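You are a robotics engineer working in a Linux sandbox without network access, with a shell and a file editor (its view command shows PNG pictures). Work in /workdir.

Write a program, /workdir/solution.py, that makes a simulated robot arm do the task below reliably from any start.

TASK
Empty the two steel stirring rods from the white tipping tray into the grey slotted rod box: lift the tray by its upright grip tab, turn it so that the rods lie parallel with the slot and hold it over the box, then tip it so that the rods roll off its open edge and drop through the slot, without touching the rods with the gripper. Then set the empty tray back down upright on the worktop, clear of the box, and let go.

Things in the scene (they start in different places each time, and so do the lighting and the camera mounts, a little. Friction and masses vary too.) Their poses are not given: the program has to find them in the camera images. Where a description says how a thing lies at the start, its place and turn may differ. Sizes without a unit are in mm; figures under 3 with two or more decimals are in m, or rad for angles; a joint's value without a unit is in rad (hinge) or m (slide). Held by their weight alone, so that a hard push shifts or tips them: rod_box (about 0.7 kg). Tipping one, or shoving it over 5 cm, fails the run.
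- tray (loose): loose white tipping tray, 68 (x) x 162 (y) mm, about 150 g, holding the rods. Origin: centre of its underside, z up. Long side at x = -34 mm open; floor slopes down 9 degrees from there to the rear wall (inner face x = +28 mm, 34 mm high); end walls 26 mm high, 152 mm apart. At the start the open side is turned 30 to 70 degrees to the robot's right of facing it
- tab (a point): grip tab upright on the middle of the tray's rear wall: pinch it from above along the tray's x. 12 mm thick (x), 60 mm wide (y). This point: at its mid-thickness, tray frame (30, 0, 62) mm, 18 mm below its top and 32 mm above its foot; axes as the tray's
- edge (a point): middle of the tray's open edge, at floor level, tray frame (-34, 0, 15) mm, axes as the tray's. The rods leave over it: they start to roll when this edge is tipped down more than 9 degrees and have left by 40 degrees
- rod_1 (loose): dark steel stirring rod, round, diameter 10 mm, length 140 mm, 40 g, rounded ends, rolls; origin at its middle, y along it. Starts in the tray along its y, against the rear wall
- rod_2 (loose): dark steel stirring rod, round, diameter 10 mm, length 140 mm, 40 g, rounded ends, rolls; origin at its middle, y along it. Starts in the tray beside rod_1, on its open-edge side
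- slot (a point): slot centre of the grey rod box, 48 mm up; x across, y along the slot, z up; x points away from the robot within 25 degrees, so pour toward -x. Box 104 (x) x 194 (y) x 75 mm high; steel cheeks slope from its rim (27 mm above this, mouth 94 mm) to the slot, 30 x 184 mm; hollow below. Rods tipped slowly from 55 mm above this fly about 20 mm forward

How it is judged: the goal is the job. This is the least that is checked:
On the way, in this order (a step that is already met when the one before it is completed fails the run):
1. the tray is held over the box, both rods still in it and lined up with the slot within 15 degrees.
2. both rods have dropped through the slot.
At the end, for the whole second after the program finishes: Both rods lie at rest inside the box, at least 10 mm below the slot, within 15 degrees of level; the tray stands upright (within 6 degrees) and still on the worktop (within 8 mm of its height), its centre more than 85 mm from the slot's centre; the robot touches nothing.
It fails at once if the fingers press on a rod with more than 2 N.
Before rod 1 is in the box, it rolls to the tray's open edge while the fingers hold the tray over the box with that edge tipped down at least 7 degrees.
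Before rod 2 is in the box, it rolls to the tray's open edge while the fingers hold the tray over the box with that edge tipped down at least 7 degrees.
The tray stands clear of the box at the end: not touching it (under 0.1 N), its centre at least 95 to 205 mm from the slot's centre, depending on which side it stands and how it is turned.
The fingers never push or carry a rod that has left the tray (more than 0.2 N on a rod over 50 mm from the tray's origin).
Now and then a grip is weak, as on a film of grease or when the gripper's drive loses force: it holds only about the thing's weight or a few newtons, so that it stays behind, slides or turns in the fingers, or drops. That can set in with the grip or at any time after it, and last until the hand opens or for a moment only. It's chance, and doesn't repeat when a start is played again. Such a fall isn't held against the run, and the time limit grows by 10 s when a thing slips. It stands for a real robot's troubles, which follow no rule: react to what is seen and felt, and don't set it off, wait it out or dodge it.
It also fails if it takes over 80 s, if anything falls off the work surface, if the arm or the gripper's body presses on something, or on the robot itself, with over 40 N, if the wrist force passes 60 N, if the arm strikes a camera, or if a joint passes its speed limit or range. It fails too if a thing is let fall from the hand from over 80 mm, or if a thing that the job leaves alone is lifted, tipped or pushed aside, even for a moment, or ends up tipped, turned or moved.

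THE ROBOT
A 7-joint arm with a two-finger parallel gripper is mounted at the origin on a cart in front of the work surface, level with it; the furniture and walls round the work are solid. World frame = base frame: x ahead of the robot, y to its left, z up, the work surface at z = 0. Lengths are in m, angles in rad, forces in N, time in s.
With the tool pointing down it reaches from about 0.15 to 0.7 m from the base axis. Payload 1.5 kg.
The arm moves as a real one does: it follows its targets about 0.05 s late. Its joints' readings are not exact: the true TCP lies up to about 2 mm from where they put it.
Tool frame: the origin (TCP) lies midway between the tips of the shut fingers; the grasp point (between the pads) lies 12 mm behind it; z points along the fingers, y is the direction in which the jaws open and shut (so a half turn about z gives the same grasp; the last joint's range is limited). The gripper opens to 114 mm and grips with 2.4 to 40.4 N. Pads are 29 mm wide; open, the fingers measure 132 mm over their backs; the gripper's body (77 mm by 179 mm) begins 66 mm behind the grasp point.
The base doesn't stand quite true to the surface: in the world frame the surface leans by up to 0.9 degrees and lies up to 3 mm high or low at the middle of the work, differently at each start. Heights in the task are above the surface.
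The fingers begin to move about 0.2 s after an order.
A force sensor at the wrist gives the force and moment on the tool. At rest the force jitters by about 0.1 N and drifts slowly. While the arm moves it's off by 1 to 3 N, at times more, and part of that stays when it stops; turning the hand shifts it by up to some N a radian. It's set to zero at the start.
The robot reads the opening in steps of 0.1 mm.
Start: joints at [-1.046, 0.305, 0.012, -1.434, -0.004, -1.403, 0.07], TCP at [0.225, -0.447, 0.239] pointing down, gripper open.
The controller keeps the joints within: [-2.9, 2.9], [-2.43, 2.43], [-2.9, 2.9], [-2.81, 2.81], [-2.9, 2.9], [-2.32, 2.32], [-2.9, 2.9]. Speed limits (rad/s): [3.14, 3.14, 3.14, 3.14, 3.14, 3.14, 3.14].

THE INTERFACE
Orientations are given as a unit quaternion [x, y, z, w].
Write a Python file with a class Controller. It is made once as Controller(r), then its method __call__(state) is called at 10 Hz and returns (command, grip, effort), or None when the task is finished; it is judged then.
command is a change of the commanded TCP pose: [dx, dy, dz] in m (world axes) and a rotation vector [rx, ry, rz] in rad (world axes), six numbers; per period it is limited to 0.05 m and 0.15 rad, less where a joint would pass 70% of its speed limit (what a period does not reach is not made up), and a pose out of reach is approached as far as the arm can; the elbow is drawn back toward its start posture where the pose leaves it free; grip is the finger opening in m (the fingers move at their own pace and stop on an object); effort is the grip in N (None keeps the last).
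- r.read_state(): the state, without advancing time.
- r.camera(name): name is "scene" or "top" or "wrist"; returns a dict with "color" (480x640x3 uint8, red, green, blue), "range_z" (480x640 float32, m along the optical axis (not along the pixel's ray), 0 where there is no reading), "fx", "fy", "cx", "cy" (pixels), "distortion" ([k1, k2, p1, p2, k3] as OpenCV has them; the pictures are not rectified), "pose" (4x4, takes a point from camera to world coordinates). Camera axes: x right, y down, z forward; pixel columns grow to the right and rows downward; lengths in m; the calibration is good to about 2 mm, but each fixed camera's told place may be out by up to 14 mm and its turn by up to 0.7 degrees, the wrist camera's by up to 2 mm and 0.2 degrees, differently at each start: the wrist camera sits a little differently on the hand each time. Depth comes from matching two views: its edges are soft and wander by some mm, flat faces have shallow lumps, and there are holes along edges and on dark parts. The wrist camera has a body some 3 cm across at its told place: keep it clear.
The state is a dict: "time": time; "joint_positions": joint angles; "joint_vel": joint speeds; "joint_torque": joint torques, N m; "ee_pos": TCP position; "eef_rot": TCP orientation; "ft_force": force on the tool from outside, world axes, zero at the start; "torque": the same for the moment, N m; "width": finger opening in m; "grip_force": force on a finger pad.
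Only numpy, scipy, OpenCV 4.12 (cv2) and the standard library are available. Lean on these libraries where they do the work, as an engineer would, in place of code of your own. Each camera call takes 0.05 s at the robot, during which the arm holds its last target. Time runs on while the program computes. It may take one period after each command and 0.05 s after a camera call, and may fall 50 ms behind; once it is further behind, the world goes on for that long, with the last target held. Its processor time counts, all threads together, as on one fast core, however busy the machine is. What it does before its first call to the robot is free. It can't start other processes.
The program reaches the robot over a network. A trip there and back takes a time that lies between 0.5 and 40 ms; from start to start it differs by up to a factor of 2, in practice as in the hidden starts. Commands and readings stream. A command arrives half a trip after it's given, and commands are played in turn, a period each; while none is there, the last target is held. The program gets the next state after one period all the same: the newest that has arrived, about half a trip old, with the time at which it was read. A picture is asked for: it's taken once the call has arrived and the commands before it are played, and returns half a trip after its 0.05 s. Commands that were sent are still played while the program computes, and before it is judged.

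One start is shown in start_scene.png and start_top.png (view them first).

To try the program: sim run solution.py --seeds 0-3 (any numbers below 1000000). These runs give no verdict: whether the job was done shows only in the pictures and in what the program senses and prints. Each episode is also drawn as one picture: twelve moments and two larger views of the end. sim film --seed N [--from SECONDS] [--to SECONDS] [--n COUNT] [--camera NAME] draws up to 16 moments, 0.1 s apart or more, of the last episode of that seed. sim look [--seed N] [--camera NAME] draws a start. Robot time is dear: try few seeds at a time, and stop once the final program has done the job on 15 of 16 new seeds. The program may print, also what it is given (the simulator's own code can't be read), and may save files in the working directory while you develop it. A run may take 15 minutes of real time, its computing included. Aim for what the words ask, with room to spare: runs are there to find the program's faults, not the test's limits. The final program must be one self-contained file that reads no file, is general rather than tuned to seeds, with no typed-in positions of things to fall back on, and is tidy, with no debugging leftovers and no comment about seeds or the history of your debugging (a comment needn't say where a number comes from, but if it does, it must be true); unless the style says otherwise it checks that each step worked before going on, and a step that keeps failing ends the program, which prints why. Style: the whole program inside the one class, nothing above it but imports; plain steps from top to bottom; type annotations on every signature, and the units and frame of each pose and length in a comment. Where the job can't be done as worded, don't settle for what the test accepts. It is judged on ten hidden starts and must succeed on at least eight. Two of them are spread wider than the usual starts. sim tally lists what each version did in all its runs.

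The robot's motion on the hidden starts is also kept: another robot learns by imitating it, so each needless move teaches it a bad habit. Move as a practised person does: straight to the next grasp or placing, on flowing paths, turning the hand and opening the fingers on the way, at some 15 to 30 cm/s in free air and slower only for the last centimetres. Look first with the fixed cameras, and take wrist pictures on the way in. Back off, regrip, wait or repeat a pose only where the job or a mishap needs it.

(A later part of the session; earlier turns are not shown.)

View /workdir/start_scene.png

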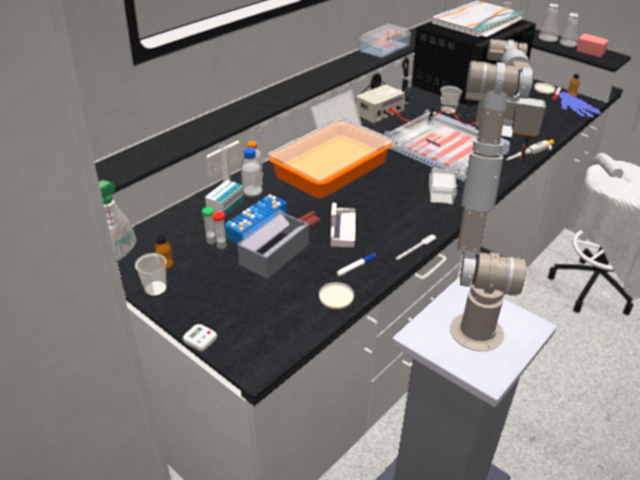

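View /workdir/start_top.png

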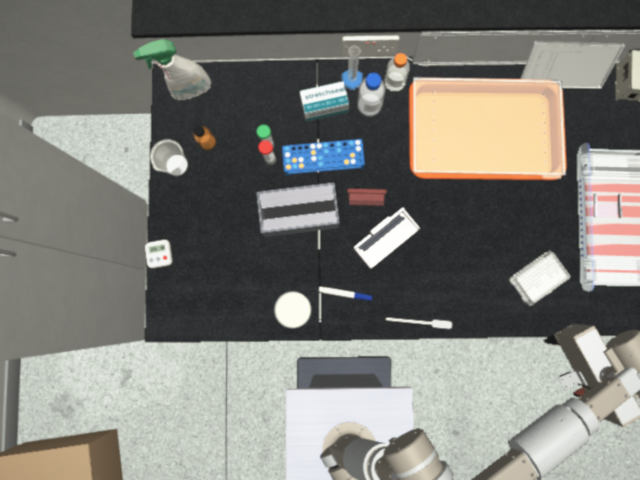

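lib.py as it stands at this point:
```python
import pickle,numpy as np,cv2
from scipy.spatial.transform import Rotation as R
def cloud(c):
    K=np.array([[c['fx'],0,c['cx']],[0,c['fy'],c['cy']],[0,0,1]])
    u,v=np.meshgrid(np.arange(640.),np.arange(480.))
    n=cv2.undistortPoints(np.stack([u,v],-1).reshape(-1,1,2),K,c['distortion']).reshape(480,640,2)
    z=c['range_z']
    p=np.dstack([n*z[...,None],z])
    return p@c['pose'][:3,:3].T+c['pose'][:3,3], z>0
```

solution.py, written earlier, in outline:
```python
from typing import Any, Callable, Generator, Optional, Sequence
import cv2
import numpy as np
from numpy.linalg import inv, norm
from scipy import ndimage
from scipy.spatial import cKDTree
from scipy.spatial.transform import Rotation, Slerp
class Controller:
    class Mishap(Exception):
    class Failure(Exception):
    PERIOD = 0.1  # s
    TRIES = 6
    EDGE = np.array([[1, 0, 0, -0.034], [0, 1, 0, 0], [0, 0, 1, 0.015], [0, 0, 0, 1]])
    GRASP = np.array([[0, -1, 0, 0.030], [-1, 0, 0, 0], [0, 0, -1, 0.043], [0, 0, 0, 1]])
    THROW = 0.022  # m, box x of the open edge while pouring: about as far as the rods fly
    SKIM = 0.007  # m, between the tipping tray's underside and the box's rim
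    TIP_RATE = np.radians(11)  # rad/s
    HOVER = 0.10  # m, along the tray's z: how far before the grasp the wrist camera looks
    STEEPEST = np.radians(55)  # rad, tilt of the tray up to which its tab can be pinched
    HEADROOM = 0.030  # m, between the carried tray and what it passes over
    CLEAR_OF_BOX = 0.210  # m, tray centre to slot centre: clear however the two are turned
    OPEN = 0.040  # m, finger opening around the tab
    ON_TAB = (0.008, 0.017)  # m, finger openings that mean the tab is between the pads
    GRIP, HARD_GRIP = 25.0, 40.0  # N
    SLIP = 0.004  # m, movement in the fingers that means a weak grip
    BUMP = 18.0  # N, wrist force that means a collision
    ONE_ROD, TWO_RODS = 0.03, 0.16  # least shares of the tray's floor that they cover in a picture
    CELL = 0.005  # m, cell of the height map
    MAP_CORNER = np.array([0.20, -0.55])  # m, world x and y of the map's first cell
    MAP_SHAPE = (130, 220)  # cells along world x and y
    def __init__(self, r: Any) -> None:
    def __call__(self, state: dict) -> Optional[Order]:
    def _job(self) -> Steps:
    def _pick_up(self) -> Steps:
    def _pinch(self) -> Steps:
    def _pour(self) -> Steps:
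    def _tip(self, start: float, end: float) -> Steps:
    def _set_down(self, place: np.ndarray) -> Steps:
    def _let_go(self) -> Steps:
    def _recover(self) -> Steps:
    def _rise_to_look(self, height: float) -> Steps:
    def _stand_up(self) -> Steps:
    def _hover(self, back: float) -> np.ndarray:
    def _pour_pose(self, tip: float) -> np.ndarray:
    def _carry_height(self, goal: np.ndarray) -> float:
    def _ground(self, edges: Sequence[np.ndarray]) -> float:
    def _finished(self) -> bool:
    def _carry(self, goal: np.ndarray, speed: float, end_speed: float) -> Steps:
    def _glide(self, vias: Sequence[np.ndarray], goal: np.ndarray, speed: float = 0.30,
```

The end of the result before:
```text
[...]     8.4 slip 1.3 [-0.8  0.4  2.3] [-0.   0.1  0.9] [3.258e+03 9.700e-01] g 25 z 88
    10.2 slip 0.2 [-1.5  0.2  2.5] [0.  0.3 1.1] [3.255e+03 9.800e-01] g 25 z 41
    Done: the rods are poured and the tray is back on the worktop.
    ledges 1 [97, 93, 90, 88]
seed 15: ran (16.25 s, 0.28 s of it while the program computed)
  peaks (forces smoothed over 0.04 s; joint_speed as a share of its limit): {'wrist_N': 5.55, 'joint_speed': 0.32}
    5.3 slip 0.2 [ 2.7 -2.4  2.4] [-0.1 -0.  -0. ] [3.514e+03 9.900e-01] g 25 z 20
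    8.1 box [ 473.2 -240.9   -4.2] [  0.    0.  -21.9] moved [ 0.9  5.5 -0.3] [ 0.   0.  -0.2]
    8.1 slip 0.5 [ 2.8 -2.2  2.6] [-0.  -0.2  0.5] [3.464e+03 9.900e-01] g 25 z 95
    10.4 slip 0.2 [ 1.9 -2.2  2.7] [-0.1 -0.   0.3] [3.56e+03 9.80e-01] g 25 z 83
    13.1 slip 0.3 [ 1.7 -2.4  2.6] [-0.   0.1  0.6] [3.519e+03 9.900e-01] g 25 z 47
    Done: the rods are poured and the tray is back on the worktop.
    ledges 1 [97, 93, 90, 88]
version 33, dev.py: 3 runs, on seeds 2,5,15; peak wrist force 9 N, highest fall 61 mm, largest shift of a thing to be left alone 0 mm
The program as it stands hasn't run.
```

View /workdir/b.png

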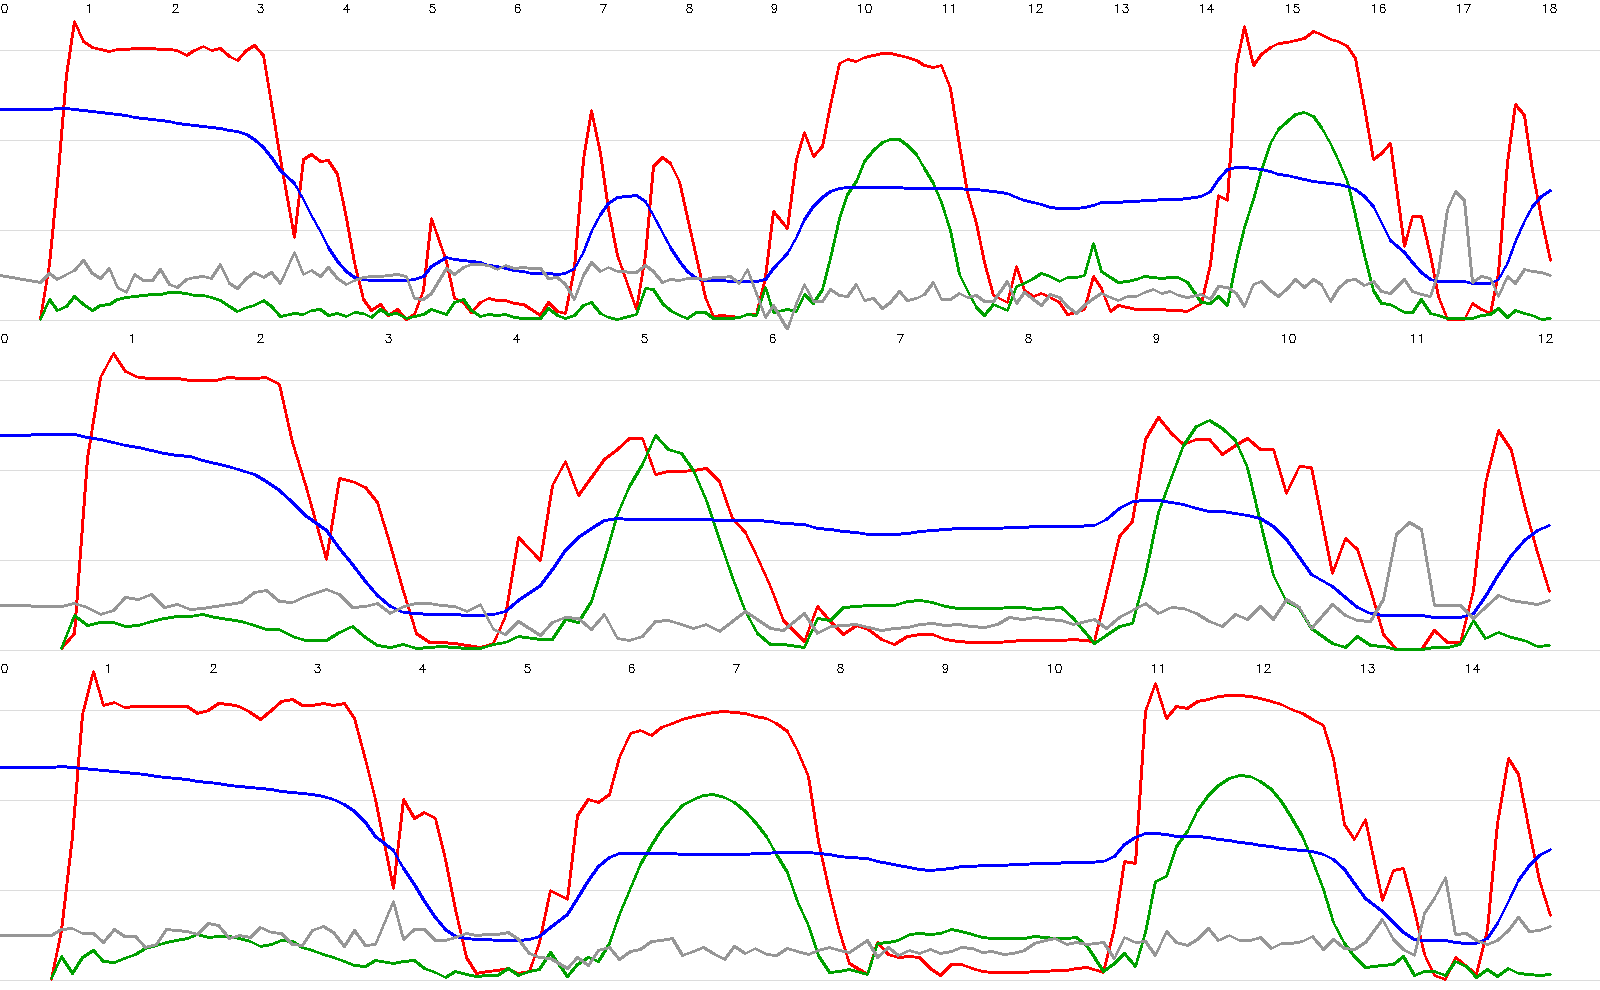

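```bash
cd /workdir; cat > t4.py <<'E'
from lib import *
import solution
class Rb:
    def camera(s,n): return s.d[n]
r=Rb();r.d=pickle.load(open('data/c0.pkl','rb'));C=solution.Controller(r);C._survey()
p=C._within(C.box,C.points);h=C._height(C.points)
for x0 in np.arange(.05,.14,.01):
    k=(p[:,0]>x0)&(p[:,0]<x0+.01)&(abs(p[:,1])<.085);print(round(x0,2),np.percentile(h[k],[50,98]).round(3))
E
python3 t4.py; sim film --seed 2 --from 13.2 --to 13.7 --n 6 --camera wrist; sim film --seed 5 --from 7.7 --to 8.2 --n 6 --camera wrist; sim film --seed 15 --from 9.7 --to 10.2 --n 6 --camera wrist; python3 -c "
import cv2,glob,numpy as np
f=[glob.glob('pics/part_*_%d.png'%k)[0] for k in (2,5,15)]
cv2.imwrite('a.png',np.vstack([cv2.imread(x) for x in f]))"
```

View /workdir/a.png

```text
0.05 [0.056 0.067]
0.06 [0.031 0.047]
0.07 [0.01  0.024]
0.08 [0.001 0.009]
0.09 [0.003 0.088]
0.1 [0.01  0.091]
0.11 [0.066 0.093]
0.12 [0.082 0.093]
0.13 [0.082 0.093]
picture: /workdir/pics/part_0_2.png
picture: /workdir/pics/part_1_5.png
picture: /workdir/pics/part_2_15.png
```

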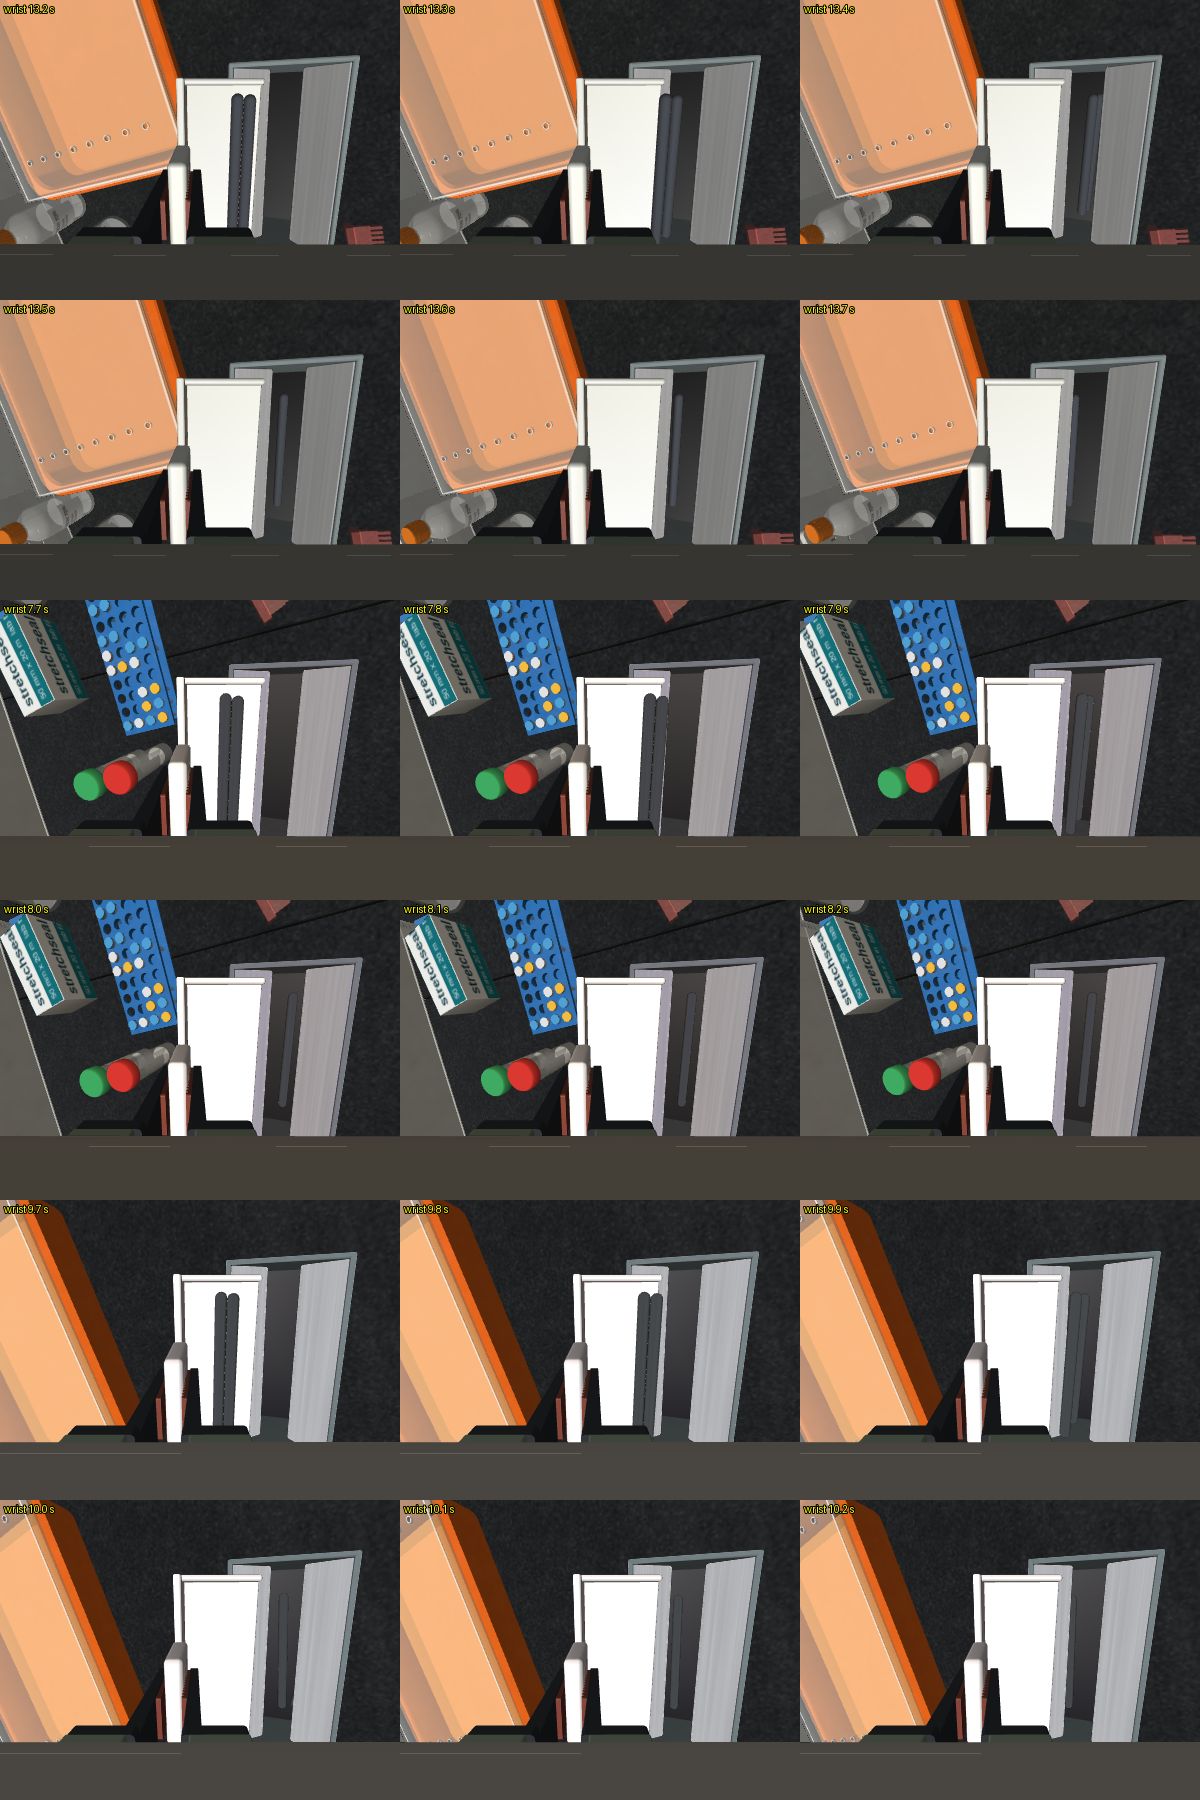

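```bash
cd /workdir; sed -i 's/(x < 0.100) \& (np.abs(y)/(x < 0.110) \& (np.abs(y)/' solution.py; grep -n "behind = " solution.py; sim run solution.py --seeds 300-307 | grep -v -e drawn -e printed
```

```text
538:        behind = (x > 0.060) & (x < 0.110) & (np.abs(y) < 0.090) & (z > 0.080)
seed 300: ran (14.61 s, 0.2 s of it while the program computed)
  peaks (forces smoothed over 0.04 s; joint_speed as a share of its limit): {'wrist_N': 4.92, 'joint_speed': 0.56}
    Done: the rods are poured and the tray is back on the worktop.
seed 301: ran (13.03 s, 0.23 s of it while the program computed)
  peaks (forces smoothed over 0.04 s; joint_speed as a share of its limit): {'wrist_N': 5.63, 'joint_speed': 0.24}
    Done: the rods are poured and the tray is back on the worktop.
seed 302: ran (14.22 s, 0.22 s of it while the program computed)
  peaks (forces smoothed over 0.04 s; joint_speed as a share of its limit): {'wrist_N': 6.07, 'joint_speed': 0.68}
    Done: the rods are poured and the tray is back on the worktop.
seed 303: ran (14.31 s, 0.21 s of it while the program computed)
  peaks (forces smoothed over 0.04 s; joint_speed as a share of its limit): {'wrist_N': 4.11, 'joint_speed': 0.51}
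    Done: the rods are poured and the tray is back on the worktop.
seed 304: ran (14.99 s, 0.21 s of it while the program computed)
  peaks (forces smoothed over 0.04 s; joint_speed as a share of its limit): {'wrist_N': 6.02, 'joint_speed': 0.29}
    Done: the rods are poured and the tray is back on the worktop.
seed 305: ran (14.72 s, 0.21 s of it while the program computed)
  peaks (forces smoothed over 0.04 s; joint_speed as a share of its limit): {'wrist_N': 6.66, 'joint_speed': 0.35}
    Done: the rods are poured and the tray is back on the worktop.
seed 306: ran (15.02 s, 0.22 s of it while the program computed)
  peaks (forces smoothed over 0.04 s; joint_speed as a share of its limit): {'wrist_N': 8.93, 'joint_speed': 0.29}
    Done: the rods are poured and the tray is back on the worktop.
seed 307: ran (14.11 s, 0.22 s of it while the program computed)
  peaks (forces smoothed over 0.04 s; joint_speed as a share of its limit): {'wrist_N': 5.48, 'joint_speed': 0.23}
    Done: the rods are poured and the tray is back on the worktop.
8 run
```

```bash
cd /workdir; sim run solution.py --seeds 308-315 | grep -v -e drawn -e printed; sim tally | tail -1; python3 -c "
import cv2,glob,numpy as np
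ims=[]
for k in range(300,316):
    f=cv2.imread(glob.glob('pics/film_*_%d.png'%k)[0]);im=np.hstack([f[675:,600:][90:320,130:520],cv2.resize(f[760:1020,230:400],(150,230))]);cv2.putText(im,str(k),(4,16),0,.6,(0,255,255));ims.append(im)
cv2.imwrite('a.png',np.vstack([np.hstack(ims[i:i+4]) for i in range(0,16,4)]))"; grep -n -i -e seed -e debug -e "open(" solution.py
```

View /workdir/a.png

```text
seed 308: ran (13.35 s, 0.23 s of it while the program computed)
  peaks (forces smoothed over 0.04 s; joint_speed as a share of its limit): {'wrist_N': 4.21, 'joint_speed': 0.62}
    Done: the rods are poured and the tray is back on the worktop.
seed 309: ran (14.62 s, 0.22 s of it while the program computed)
  peaks (forces smoothed over 0.04 s; joint_speed as a share of its limit): {'wrist_N': 9.93, 'joint_speed': 0.26}
    Done: the rods are poured and the tray is back on the worktop.
seed 310: ran (15.39 s, 0.19 s of it while the program computed)
  peaks (forces smoothed over 0.04 s; joint_speed as a share of its limit): {'wrist_N': 5.97, 'joint_speed': 0.22}
    Done: the rods are poured and the tray is back on the worktop.
seed 311: ran (15.81 s, 0.23 s of it while the program computed)
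  peaks (forces smoothed over 0.04 s; joint_speed as a share of its limit): {'wrist_N': 6.34, 'joint_speed': 0.37}
    Done: the rods are poured and the tray is back on the worktop.
seed 312: ran (15.72 s, 0.21 s of it while the program computed)
  peaks (forces smoothed over 0.04 s; joint_speed as a share of its limit): {'wrist_N': 6.23, 'joint_speed': 0.25}
    Done: the rods are poured and the tray is back on the worktop.
seed 313: ran (13.72 s, 0.21 s of it while the program computed)
  peaks (forces smoothed over 0.04 s; joint_speed as a share of its limit): {'wrist_N': 9.18, 'joint_speed': 0.27}
    Done: the rods are poured and the tray is back on the worktop.
seed 314: ran (14.7 s, 0.2 s of it while the program computed)
  peaks (forces smoothed over 0.04 s; joint_speed as a share of its limit): {'wrist_N': 10.53, 'joint_speed': 0.44}
    Done: the rods are poured and the tray is back on the worktop.
seed 315: ran (15.38 s, 0.2 s of it while the program computed)
  peaks (forces smoothed over 0.04 s; joint_speed as a share of its limit): {'wrist_N': 7.9, 'joint_speed': 0.2}
    Done: the rods are poured and the tray is back on the worktop.
8 run
version 34, solution.py as it stands: 16 runs, on seeds 300-315; peak wrist force 10 N, highest fall 72 mm, largest shift of a thing to be left alone 27 mm
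```

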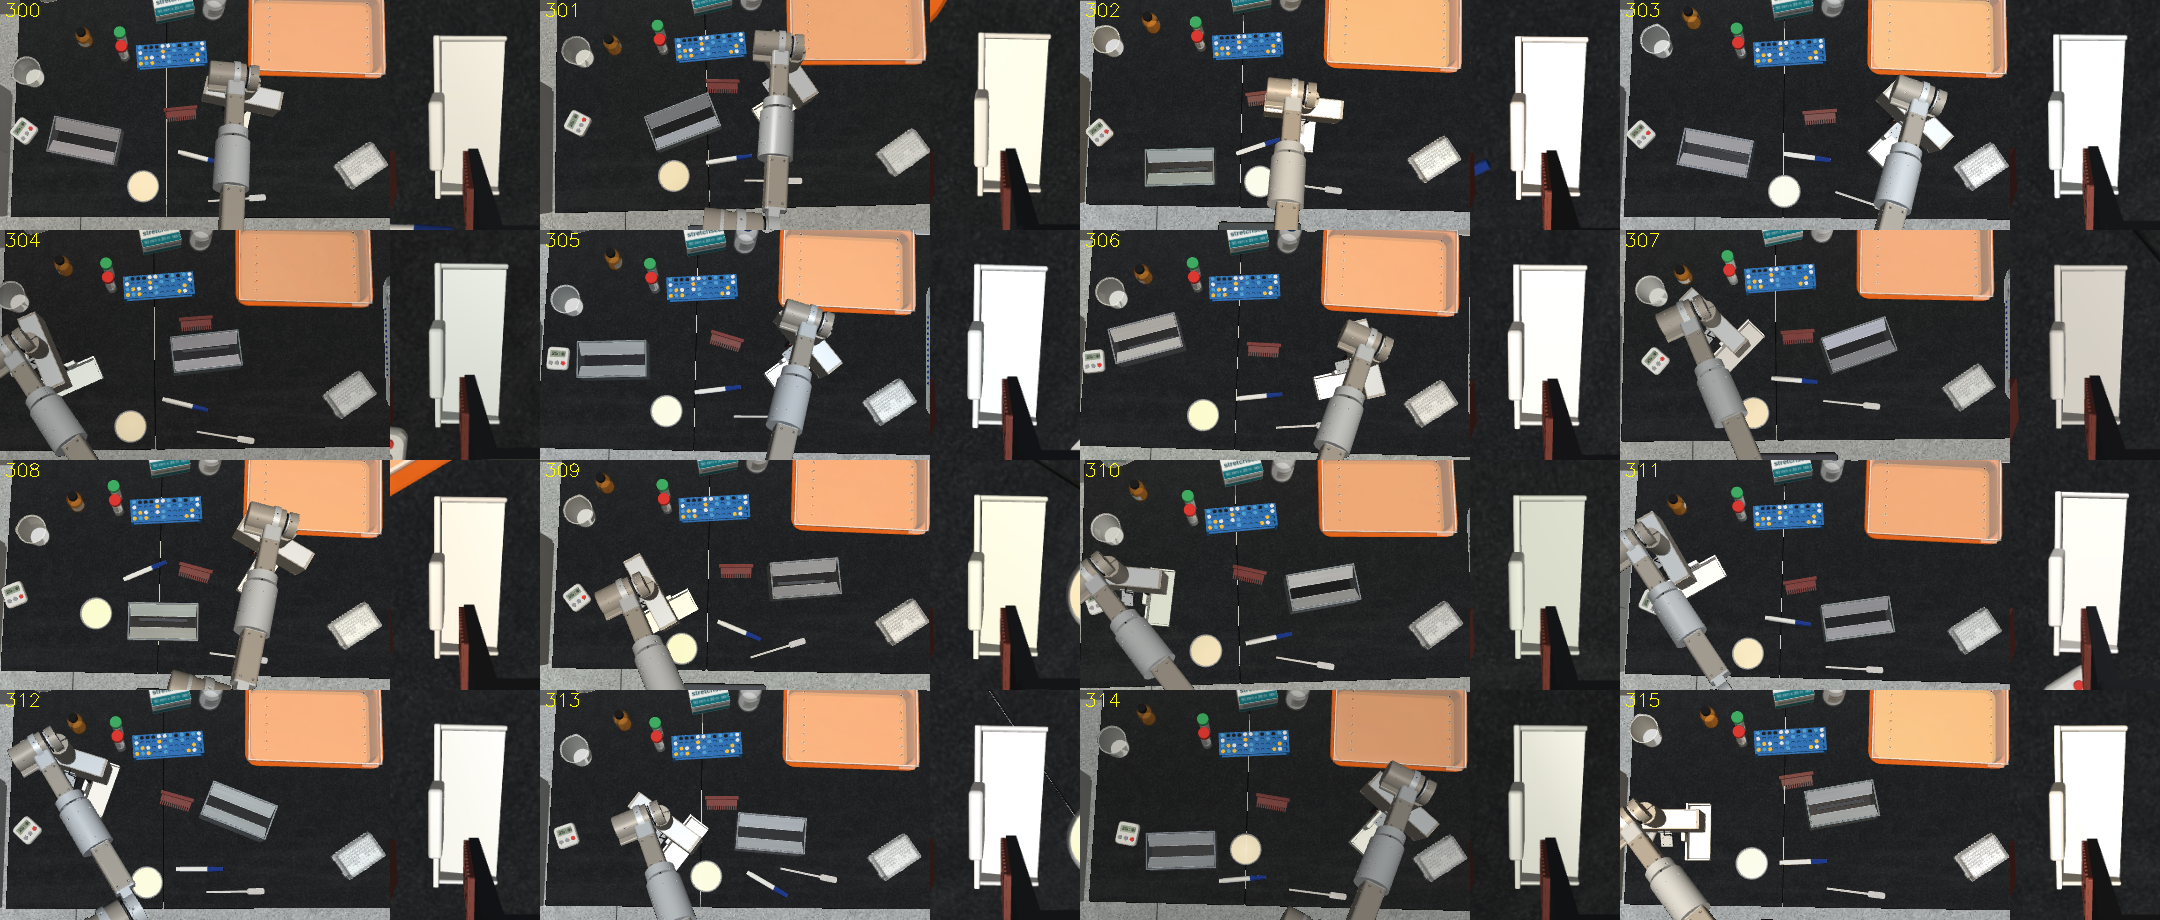

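```bash
cd /workdir; rm -f pics/part*; for k in $(seq 300 315); do sim film --seed $k --from 0 --to 20 --n 2 --camera top >/dev/null; done; python3 -c "
import cv2,glob,numpy as np
ims=[]
for k in range(300,316):
    f=cv2.imread(glob.glob('pics/part_*_%d.png'%k)[0]);w=f.shape[1]//2
    a,b=[cv2.cvtColor(x,cv2.COLOR_BGR2GRAY) for x in (f[:,:w],f[:,w:2*w])]
    im=cv2.resize(np.dstack([a,a,b]),(640,480))[30:340,110:640].copy();cv2.putText(im,str(k),(4,16),0,.6,(0,255,255));ims.append(im)
print(f.shape)
cv2.imwrite('a.png',np.vstack([np.hstack(ims[i:i+4]) for i in range(0,16,4)]))"
```

View /workdir/a.png

```text
(450, 1200, 3)
```

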